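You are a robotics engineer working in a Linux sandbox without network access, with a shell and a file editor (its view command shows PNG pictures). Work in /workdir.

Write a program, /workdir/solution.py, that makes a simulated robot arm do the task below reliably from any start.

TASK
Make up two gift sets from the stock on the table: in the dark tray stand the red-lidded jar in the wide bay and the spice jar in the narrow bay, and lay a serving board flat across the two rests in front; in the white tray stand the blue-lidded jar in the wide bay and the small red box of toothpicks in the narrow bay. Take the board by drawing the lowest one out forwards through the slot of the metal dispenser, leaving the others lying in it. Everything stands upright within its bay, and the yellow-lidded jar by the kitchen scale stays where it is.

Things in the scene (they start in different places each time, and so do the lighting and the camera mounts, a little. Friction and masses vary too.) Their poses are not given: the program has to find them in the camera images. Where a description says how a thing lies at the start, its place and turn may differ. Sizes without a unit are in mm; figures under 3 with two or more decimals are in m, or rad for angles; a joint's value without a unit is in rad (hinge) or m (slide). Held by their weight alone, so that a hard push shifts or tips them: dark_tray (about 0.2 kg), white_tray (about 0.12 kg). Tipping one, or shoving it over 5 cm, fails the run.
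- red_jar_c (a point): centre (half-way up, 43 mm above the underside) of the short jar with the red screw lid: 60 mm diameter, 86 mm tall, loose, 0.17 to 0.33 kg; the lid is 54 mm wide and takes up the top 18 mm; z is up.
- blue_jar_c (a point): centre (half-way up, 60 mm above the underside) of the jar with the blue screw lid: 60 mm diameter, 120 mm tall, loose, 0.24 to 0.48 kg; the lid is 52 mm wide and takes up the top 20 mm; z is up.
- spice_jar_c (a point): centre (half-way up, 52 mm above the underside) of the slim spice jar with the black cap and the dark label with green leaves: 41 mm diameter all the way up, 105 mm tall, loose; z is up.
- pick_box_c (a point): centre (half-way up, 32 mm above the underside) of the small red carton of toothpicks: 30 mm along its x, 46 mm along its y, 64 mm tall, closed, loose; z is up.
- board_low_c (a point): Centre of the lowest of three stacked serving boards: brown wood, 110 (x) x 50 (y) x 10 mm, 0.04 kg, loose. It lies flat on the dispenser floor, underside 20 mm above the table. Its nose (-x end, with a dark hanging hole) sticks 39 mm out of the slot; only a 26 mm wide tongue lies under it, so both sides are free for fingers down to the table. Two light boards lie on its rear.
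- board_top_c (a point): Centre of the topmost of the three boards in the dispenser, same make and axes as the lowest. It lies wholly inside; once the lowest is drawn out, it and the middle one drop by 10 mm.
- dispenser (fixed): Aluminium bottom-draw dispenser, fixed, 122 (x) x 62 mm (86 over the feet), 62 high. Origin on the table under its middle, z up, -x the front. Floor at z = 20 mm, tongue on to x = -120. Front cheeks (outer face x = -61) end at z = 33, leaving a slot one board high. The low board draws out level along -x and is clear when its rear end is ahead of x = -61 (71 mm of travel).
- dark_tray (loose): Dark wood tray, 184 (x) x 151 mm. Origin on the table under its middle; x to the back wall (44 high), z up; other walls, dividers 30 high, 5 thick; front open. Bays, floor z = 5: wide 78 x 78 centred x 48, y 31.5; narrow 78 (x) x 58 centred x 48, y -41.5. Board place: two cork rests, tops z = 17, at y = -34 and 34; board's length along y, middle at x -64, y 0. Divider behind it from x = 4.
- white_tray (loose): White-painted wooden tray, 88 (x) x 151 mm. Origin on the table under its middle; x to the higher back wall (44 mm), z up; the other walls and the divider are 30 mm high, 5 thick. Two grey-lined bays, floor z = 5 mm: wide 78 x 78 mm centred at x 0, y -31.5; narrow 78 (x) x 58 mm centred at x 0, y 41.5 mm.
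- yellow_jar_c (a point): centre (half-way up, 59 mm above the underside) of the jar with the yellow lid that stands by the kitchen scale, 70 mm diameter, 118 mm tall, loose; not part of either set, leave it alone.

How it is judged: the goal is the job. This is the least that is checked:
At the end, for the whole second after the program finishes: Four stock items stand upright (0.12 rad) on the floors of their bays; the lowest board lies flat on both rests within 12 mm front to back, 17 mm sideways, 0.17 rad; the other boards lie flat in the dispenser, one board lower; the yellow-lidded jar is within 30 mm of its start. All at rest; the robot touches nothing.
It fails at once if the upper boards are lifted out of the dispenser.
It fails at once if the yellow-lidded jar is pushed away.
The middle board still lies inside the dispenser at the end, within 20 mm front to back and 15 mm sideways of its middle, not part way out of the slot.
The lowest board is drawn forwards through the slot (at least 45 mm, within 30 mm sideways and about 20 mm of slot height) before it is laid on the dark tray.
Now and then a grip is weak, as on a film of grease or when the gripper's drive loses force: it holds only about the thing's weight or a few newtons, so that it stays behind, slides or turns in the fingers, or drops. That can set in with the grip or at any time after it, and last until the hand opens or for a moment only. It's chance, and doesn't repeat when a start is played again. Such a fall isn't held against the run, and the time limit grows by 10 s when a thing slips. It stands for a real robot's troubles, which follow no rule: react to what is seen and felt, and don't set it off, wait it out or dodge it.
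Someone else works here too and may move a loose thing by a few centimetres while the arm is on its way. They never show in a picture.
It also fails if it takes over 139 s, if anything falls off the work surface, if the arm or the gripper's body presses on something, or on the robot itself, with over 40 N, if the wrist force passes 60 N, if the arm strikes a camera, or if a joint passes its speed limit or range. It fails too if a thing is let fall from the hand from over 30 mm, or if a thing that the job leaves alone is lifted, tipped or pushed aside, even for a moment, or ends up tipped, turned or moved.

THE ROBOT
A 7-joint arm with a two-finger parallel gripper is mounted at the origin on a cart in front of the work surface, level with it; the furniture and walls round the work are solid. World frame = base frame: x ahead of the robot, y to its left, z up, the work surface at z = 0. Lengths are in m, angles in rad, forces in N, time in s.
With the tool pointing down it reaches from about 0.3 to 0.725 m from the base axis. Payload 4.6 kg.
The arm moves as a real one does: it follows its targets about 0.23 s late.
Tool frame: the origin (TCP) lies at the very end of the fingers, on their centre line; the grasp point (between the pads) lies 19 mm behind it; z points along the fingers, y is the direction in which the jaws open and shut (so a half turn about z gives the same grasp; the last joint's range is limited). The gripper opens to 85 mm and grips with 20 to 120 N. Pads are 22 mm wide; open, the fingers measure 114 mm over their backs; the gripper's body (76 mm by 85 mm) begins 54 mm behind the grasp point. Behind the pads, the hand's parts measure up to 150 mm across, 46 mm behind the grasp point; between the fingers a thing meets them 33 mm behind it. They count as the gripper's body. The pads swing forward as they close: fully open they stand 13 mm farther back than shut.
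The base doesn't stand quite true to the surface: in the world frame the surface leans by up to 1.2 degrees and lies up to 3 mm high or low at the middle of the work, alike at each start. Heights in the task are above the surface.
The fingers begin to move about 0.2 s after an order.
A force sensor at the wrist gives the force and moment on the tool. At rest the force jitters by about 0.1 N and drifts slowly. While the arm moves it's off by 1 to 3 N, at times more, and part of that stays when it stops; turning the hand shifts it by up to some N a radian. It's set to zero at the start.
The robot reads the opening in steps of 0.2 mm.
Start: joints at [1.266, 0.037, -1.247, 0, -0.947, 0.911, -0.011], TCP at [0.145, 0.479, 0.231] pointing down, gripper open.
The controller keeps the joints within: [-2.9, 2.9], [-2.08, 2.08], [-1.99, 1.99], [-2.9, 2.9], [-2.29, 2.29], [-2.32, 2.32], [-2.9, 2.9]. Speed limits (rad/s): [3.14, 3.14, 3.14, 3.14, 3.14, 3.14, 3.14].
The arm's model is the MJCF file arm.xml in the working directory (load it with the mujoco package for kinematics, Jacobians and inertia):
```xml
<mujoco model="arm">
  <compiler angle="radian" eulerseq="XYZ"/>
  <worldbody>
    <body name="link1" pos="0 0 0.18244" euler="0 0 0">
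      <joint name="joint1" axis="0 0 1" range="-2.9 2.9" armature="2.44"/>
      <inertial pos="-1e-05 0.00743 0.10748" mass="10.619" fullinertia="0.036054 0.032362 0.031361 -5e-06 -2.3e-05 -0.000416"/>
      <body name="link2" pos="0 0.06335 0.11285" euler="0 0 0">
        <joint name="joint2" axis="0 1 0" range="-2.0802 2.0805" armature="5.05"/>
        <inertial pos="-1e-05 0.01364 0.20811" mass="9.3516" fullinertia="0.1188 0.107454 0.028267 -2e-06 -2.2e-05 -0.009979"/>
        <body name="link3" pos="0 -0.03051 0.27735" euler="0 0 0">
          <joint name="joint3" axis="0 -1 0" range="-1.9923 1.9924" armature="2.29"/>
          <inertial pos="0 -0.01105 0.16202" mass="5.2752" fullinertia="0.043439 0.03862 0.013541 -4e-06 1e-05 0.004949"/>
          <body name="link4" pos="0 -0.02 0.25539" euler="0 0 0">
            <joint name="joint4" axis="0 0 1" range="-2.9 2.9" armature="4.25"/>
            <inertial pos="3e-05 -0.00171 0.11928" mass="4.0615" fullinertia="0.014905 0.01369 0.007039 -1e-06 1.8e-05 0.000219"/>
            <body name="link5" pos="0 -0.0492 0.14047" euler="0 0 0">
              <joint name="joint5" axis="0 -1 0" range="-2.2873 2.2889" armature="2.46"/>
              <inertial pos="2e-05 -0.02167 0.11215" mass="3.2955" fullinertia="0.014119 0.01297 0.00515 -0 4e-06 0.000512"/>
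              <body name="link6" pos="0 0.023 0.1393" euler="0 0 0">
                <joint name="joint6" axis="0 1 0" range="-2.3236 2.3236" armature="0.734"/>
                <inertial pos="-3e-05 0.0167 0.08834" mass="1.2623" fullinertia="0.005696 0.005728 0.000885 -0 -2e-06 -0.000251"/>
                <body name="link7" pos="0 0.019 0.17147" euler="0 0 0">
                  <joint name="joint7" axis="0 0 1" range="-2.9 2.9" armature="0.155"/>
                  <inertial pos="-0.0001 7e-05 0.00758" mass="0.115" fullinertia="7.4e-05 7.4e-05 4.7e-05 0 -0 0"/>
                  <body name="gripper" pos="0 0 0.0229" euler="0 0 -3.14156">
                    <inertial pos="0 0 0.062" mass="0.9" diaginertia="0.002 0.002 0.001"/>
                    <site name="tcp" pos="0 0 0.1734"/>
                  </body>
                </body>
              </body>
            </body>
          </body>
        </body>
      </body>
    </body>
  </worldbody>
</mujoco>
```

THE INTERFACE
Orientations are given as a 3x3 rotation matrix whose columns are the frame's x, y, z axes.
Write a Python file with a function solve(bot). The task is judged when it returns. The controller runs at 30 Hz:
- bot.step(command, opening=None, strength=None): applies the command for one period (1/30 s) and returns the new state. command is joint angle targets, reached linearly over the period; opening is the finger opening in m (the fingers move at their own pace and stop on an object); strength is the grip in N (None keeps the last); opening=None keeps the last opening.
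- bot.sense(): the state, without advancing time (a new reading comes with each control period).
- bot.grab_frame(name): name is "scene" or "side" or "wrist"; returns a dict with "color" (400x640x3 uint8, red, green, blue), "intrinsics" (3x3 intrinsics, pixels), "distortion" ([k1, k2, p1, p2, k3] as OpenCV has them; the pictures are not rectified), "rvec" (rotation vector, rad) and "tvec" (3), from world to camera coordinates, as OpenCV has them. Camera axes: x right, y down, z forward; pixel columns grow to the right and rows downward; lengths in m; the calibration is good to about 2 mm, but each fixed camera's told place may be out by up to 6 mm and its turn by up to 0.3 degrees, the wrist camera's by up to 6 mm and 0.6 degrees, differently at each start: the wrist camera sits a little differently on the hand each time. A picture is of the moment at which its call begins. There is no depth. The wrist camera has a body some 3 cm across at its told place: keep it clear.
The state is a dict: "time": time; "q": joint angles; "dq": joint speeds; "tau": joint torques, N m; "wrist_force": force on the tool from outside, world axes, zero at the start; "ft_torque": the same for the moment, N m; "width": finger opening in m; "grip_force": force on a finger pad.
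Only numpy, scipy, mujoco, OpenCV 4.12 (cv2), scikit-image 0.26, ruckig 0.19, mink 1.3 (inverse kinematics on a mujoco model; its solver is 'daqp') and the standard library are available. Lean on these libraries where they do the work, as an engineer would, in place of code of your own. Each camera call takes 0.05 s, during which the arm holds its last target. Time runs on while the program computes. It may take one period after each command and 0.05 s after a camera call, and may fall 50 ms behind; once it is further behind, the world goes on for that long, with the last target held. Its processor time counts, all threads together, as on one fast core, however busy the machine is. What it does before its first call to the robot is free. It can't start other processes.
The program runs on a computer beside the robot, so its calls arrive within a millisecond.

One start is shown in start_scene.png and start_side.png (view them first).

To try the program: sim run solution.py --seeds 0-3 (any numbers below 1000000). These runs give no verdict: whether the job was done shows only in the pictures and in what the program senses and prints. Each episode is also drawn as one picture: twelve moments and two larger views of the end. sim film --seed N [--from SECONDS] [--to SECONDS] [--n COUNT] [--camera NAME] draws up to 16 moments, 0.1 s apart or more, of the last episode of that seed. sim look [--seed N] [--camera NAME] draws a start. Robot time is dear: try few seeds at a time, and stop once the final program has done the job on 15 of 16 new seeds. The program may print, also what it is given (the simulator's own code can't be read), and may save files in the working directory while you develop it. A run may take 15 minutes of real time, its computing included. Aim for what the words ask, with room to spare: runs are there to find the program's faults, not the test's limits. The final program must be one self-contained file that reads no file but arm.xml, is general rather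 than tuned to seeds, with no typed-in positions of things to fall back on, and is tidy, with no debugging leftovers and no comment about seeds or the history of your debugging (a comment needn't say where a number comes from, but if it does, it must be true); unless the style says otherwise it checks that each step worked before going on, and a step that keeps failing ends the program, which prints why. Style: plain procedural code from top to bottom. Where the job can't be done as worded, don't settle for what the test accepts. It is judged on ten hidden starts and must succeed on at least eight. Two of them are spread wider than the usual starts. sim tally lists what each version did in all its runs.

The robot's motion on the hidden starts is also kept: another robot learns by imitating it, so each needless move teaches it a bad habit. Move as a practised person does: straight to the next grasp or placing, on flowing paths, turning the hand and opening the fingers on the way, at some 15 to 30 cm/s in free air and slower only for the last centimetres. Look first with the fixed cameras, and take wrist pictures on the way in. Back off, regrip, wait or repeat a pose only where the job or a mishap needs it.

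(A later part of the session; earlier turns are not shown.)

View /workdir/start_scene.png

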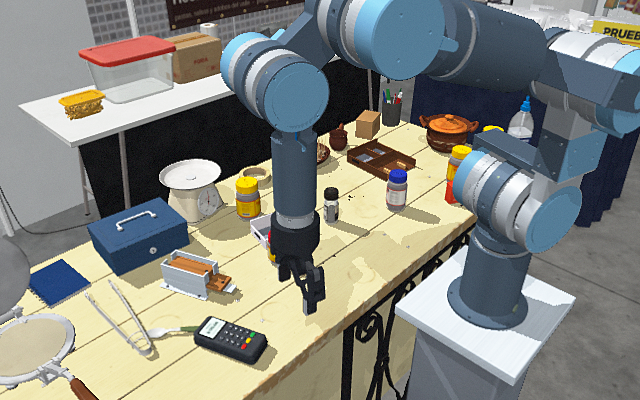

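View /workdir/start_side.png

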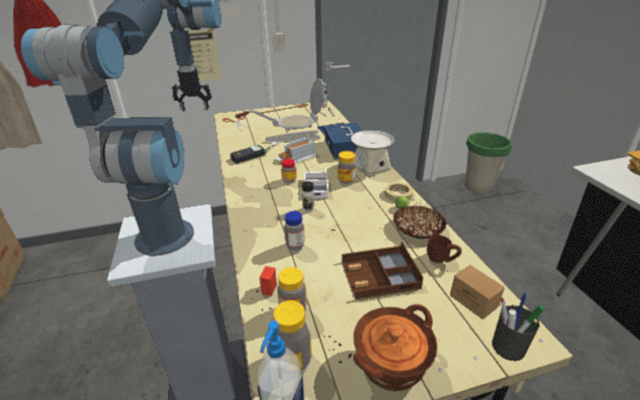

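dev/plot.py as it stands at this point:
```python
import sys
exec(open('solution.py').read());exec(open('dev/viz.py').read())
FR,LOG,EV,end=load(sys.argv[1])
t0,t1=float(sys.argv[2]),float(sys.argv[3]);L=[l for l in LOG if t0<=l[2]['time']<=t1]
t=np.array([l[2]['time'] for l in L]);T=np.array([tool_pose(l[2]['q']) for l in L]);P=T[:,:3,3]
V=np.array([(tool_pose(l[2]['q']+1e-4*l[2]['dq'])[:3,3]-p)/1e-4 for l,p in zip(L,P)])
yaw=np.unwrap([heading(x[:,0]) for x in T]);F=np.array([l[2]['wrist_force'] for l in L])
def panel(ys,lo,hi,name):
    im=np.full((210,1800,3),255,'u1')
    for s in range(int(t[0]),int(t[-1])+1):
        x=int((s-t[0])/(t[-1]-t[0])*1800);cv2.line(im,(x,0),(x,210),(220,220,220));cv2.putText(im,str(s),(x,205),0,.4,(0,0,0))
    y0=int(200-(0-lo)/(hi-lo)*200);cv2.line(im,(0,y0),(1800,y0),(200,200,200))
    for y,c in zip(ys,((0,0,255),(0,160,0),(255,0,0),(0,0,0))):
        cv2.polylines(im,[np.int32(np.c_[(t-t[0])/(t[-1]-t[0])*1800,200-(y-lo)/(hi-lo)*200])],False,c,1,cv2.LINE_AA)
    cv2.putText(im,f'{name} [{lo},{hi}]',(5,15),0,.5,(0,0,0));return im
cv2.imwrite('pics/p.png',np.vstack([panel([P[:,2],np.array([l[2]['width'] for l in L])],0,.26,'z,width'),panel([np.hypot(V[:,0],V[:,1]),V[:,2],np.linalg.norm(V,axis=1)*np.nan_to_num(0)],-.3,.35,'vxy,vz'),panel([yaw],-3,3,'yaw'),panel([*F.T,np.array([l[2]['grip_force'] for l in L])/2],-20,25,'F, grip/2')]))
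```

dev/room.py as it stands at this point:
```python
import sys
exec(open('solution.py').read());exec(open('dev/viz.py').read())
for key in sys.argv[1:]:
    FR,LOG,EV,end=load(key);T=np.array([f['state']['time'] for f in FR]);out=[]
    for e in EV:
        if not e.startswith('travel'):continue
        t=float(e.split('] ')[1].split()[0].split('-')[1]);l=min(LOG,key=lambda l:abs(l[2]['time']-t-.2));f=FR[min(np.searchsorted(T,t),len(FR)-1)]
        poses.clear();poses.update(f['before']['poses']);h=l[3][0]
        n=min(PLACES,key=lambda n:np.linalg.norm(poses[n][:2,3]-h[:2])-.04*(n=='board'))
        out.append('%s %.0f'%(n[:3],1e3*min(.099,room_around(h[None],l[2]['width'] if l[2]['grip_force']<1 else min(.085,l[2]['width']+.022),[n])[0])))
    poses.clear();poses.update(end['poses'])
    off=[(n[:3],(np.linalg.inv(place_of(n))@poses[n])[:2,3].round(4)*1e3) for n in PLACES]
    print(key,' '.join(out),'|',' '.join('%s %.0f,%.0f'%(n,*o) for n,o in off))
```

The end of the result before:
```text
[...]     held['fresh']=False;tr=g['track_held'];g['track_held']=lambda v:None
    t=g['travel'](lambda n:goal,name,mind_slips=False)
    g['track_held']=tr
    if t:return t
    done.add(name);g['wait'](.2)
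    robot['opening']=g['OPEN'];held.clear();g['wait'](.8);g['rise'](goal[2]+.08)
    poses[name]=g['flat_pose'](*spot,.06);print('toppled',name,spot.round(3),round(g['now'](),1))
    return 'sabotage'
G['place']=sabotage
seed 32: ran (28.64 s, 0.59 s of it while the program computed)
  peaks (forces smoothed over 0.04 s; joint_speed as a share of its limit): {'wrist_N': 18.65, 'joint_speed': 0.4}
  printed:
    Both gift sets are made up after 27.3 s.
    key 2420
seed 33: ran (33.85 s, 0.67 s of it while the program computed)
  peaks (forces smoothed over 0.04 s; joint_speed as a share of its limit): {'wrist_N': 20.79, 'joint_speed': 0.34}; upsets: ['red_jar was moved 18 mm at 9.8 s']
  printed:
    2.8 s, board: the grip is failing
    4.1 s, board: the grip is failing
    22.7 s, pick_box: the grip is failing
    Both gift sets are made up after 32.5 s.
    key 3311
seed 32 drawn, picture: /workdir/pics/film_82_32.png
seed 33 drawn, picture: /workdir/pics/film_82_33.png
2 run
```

```bash
cd /workdir && cp dev/sab_table.txt dev/sab.txt && sim run dev/sab.py --seeds 34
```

View /workdir/pics/film_82_33.png

```text
seed 34: ran (101.07 s, 4.89 s of it while the program computed)
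  peaks (forces smoothed over 0.04 s; joint_speed as a share of its limit): {'wrist_N': 20.0, 'joint_speed': 0.86}
  printed:
    3.4 s, spice_jar: it slipped out of the fingers
    toppled spice_jar [ 0.47 -0.23] 10.5
    10.5 s, spice_jar: sabotage
    16.3 s, spice_jar: it had to be moved clear first
    toppled board [ 0.43 -0.14] 31.2
    31.2 s, board: sabotage
    toppled red_jar [0.47 0.17] 44.0
    44.0 s, red_jar: sabotage
    toppled blue_jar [0.56 0.18] 62.7
    62.7 s, blue_jar: sabotage
    69.3 s, blue_jar: it has not stayed as it was put
    toppled pick_box [ 0.5 -0.2] 86.7
    86.7 s, pick_box: sabotage
    Both gift sets are made up after 99.4 s.
    key 8830
seed 34 drawn, picture: /workdir/pics/film_83_34.png
1 run
```

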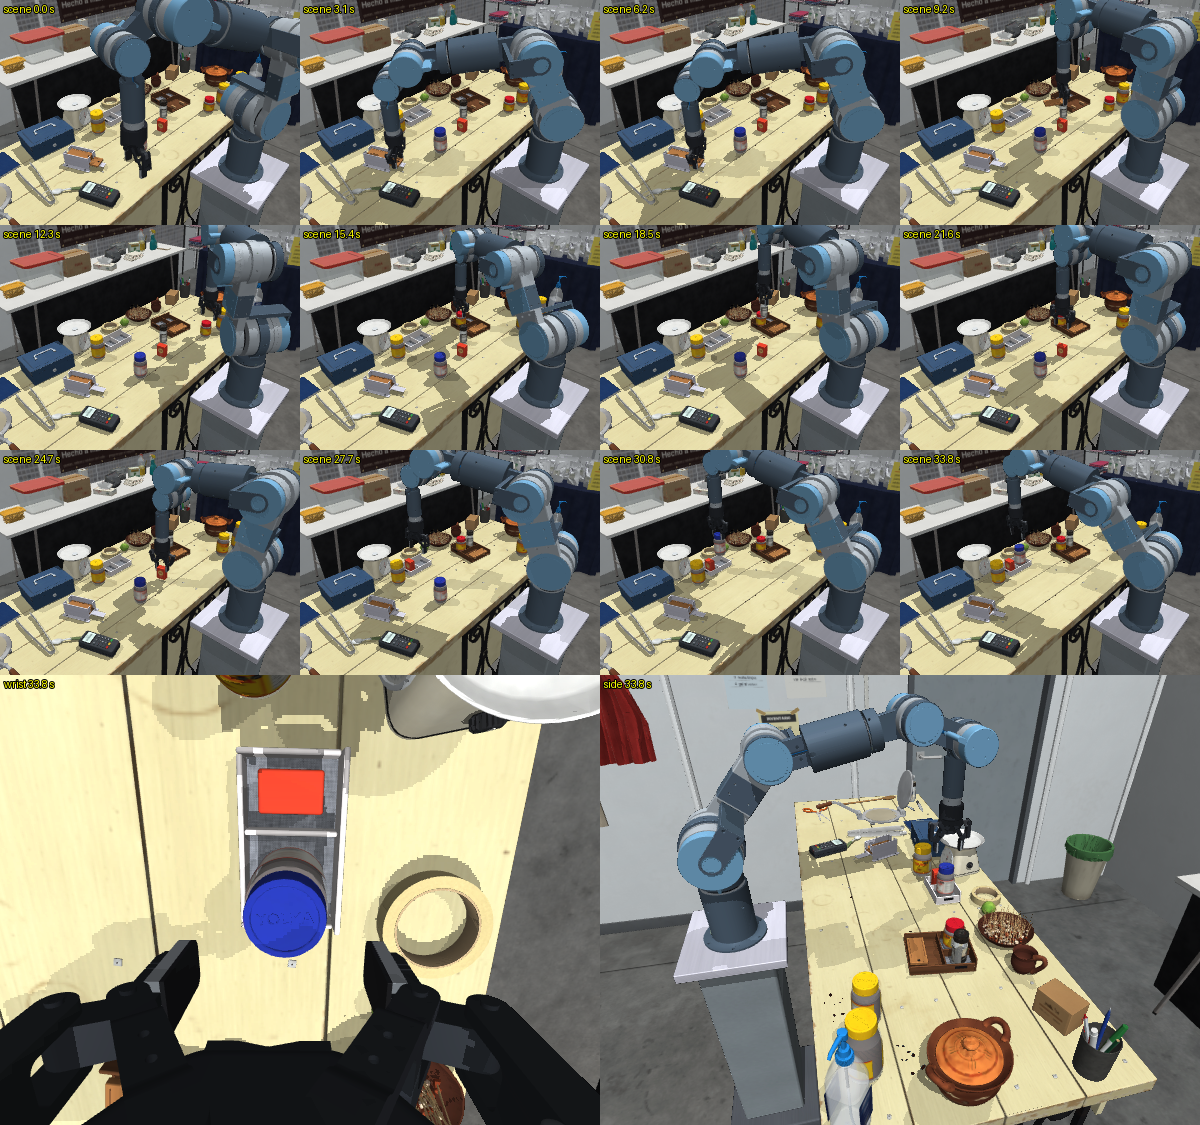

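View /workdir/pics/film_83_34.png

```bash
cd /workdir && python dev/plot.py 3311 1.5 8 && python dev/room.py 2420 3311 8830 2>&1 | tail -30
```

View /workdir/pics/p.png

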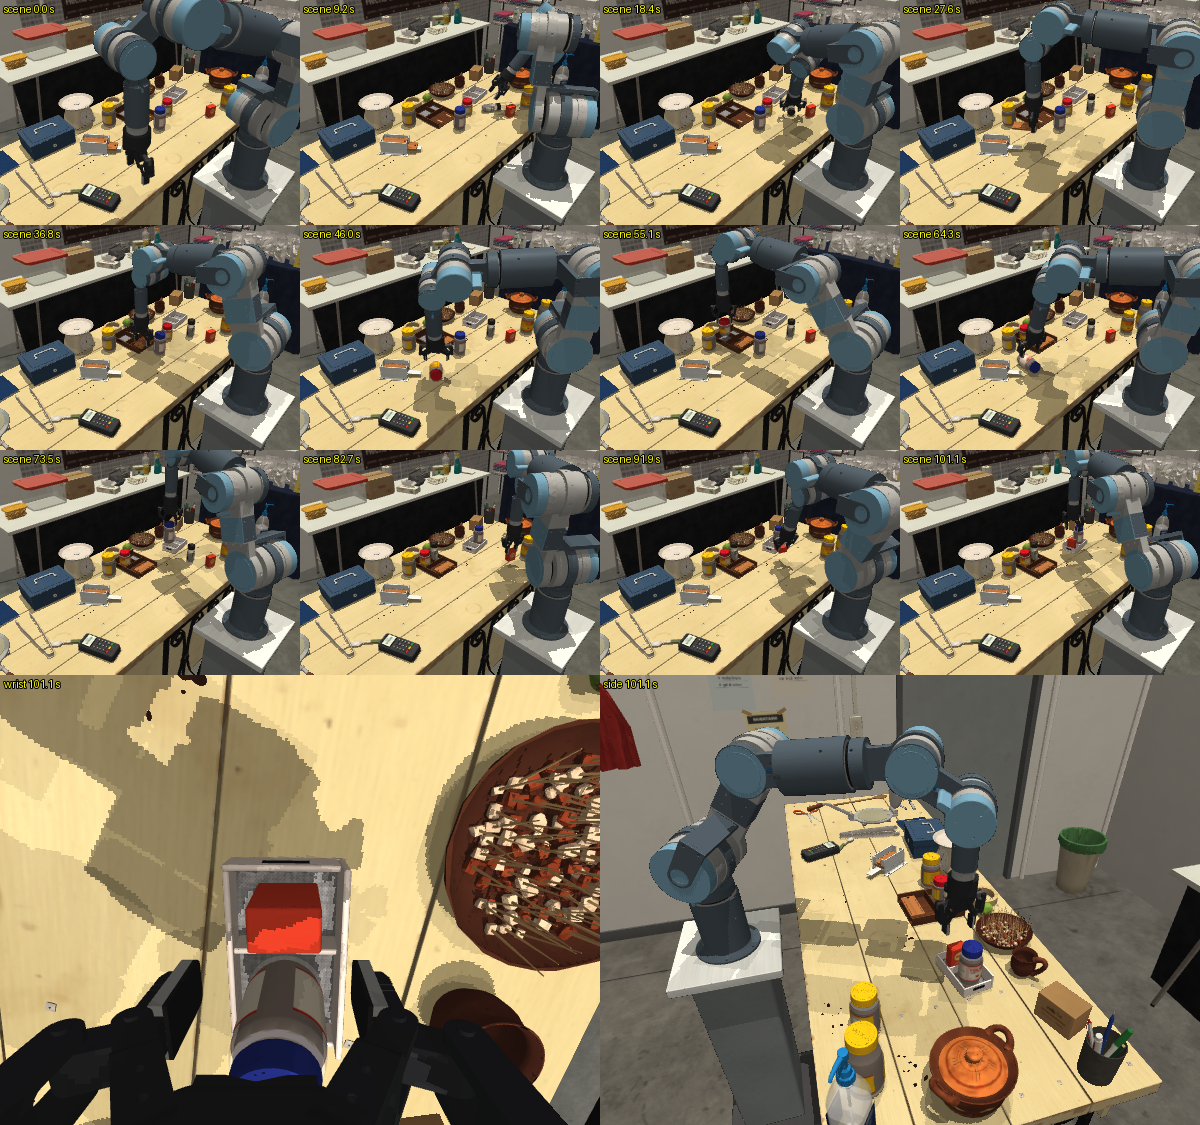

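```text
2420 red 99 red 99 boa 8 boa 85 boa 14 spi 44 spi 38 blu 99 blu 99 pic 75 pic 8 | boa -0,-0 red 0,0 spi 1,-0 blu -0,-0 pic 0,-0
3311 boa 9 boa 10 boa 10 boa 5 boa 14 boa 66 boa 14 red 99 red 99 spi 99 spi 38 pic 99 pic 99 pic 99 pic 99 pic 40 blu 99 blu 99 | boa -0,-1 red 1,0 spi 0,-0 blu -0,0 pic -0,-1
8830 spi 99 spi 99 spi 99 spi 99 spi 48 spi 42 spi 7 spi 45 boa 10 boa 94 boa 39 boa 22 boa 4 red 68 red 69 red 18 red 20 red 99 red 32 blu 99 blu 99 blu 15 blu 99 blu 99 blu 99 spi 99 spi 24 pic 45 pic 99 pic 82 pic 22 pic 99 pic 11 | boa 1,-0 red 1,-1 spi 1,0 blu -1,-0 pic 0,-0
```

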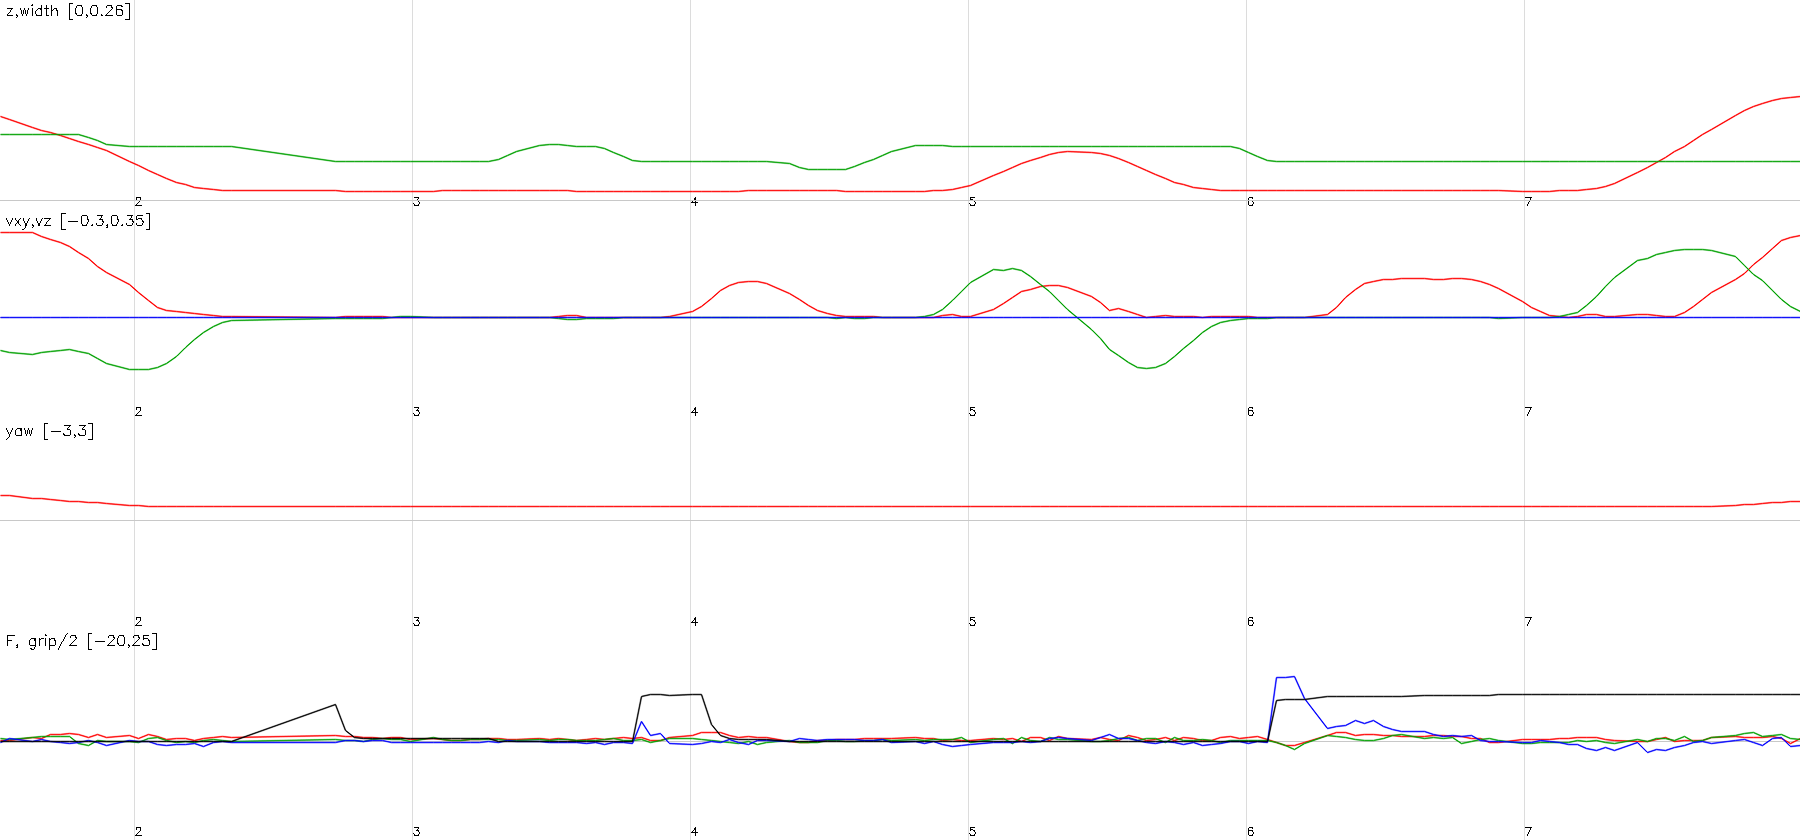

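```bash
cd /workdir && md5sum solution.py && sim run solution.py --seeds 100-103
```

```text
a35b2d991f3d2c1d018494c47342e06b  solution.py
seed 100: ran (28.22 s, 0.49 s of it while the program computed)
  peaks (forces smoothed over 0.04 s; joint_speed as a share of its limit): {'wrist_N': 19.87, 'joint_speed': 0.44}
  printed:
    Both gift sets are made up after 26.9 s.
seed 101: ran (28.73 s, 0.47 s of it while the program computed)
  peaks (forces smoothed over 0.04 s; joint_speed as a share of its limit): {'wrist_N': 19.87, 'joint_speed': 0.41}
  printed:
    Both gift sets are made up after 27.4 s.
seed 102: ran (27.23 s, 0.57 s of it while the program computed)
  peaks (forces smoothed over 0.04 s; joint_speed as a share of its limit): {'wrist_N': 18.84, 'joint_speed': 0.49}; upsets: ['red_jar was moved 26 mm at 1.7 s']
  printed:
    Both gift sets are made up after 25.9 s.
seed 103: ran (30.67 s, 0.47 s of it while the program computed)
  peaks (forces smoothed over 0.04 s; joint_speed as a share of its limit): {'wrist_N': 18.28, 'joint_speed': 0.53}; upsets: ['red_jar was moved 18 mm at 6.0 s']
  printed:
    Both gift sets are made up after 29.4 s.
seed 100 drawn, picture: /workdir/pics/film_87_100.png
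seed 101 drawn, picture: /workdir/pics/film_87_101.png
seed 102 drawn, picture: /workdir/pics/film_87_102.png
seed 103 drawn, picture: /workdir/pics/film_87_103.png
4 run
```

View /workdir/pics/film_87_100.png

View /workdir/pics/film_87_101.png

View /workdir/pics/film_87_102.png

View /workdir/pics/film_87_103.png

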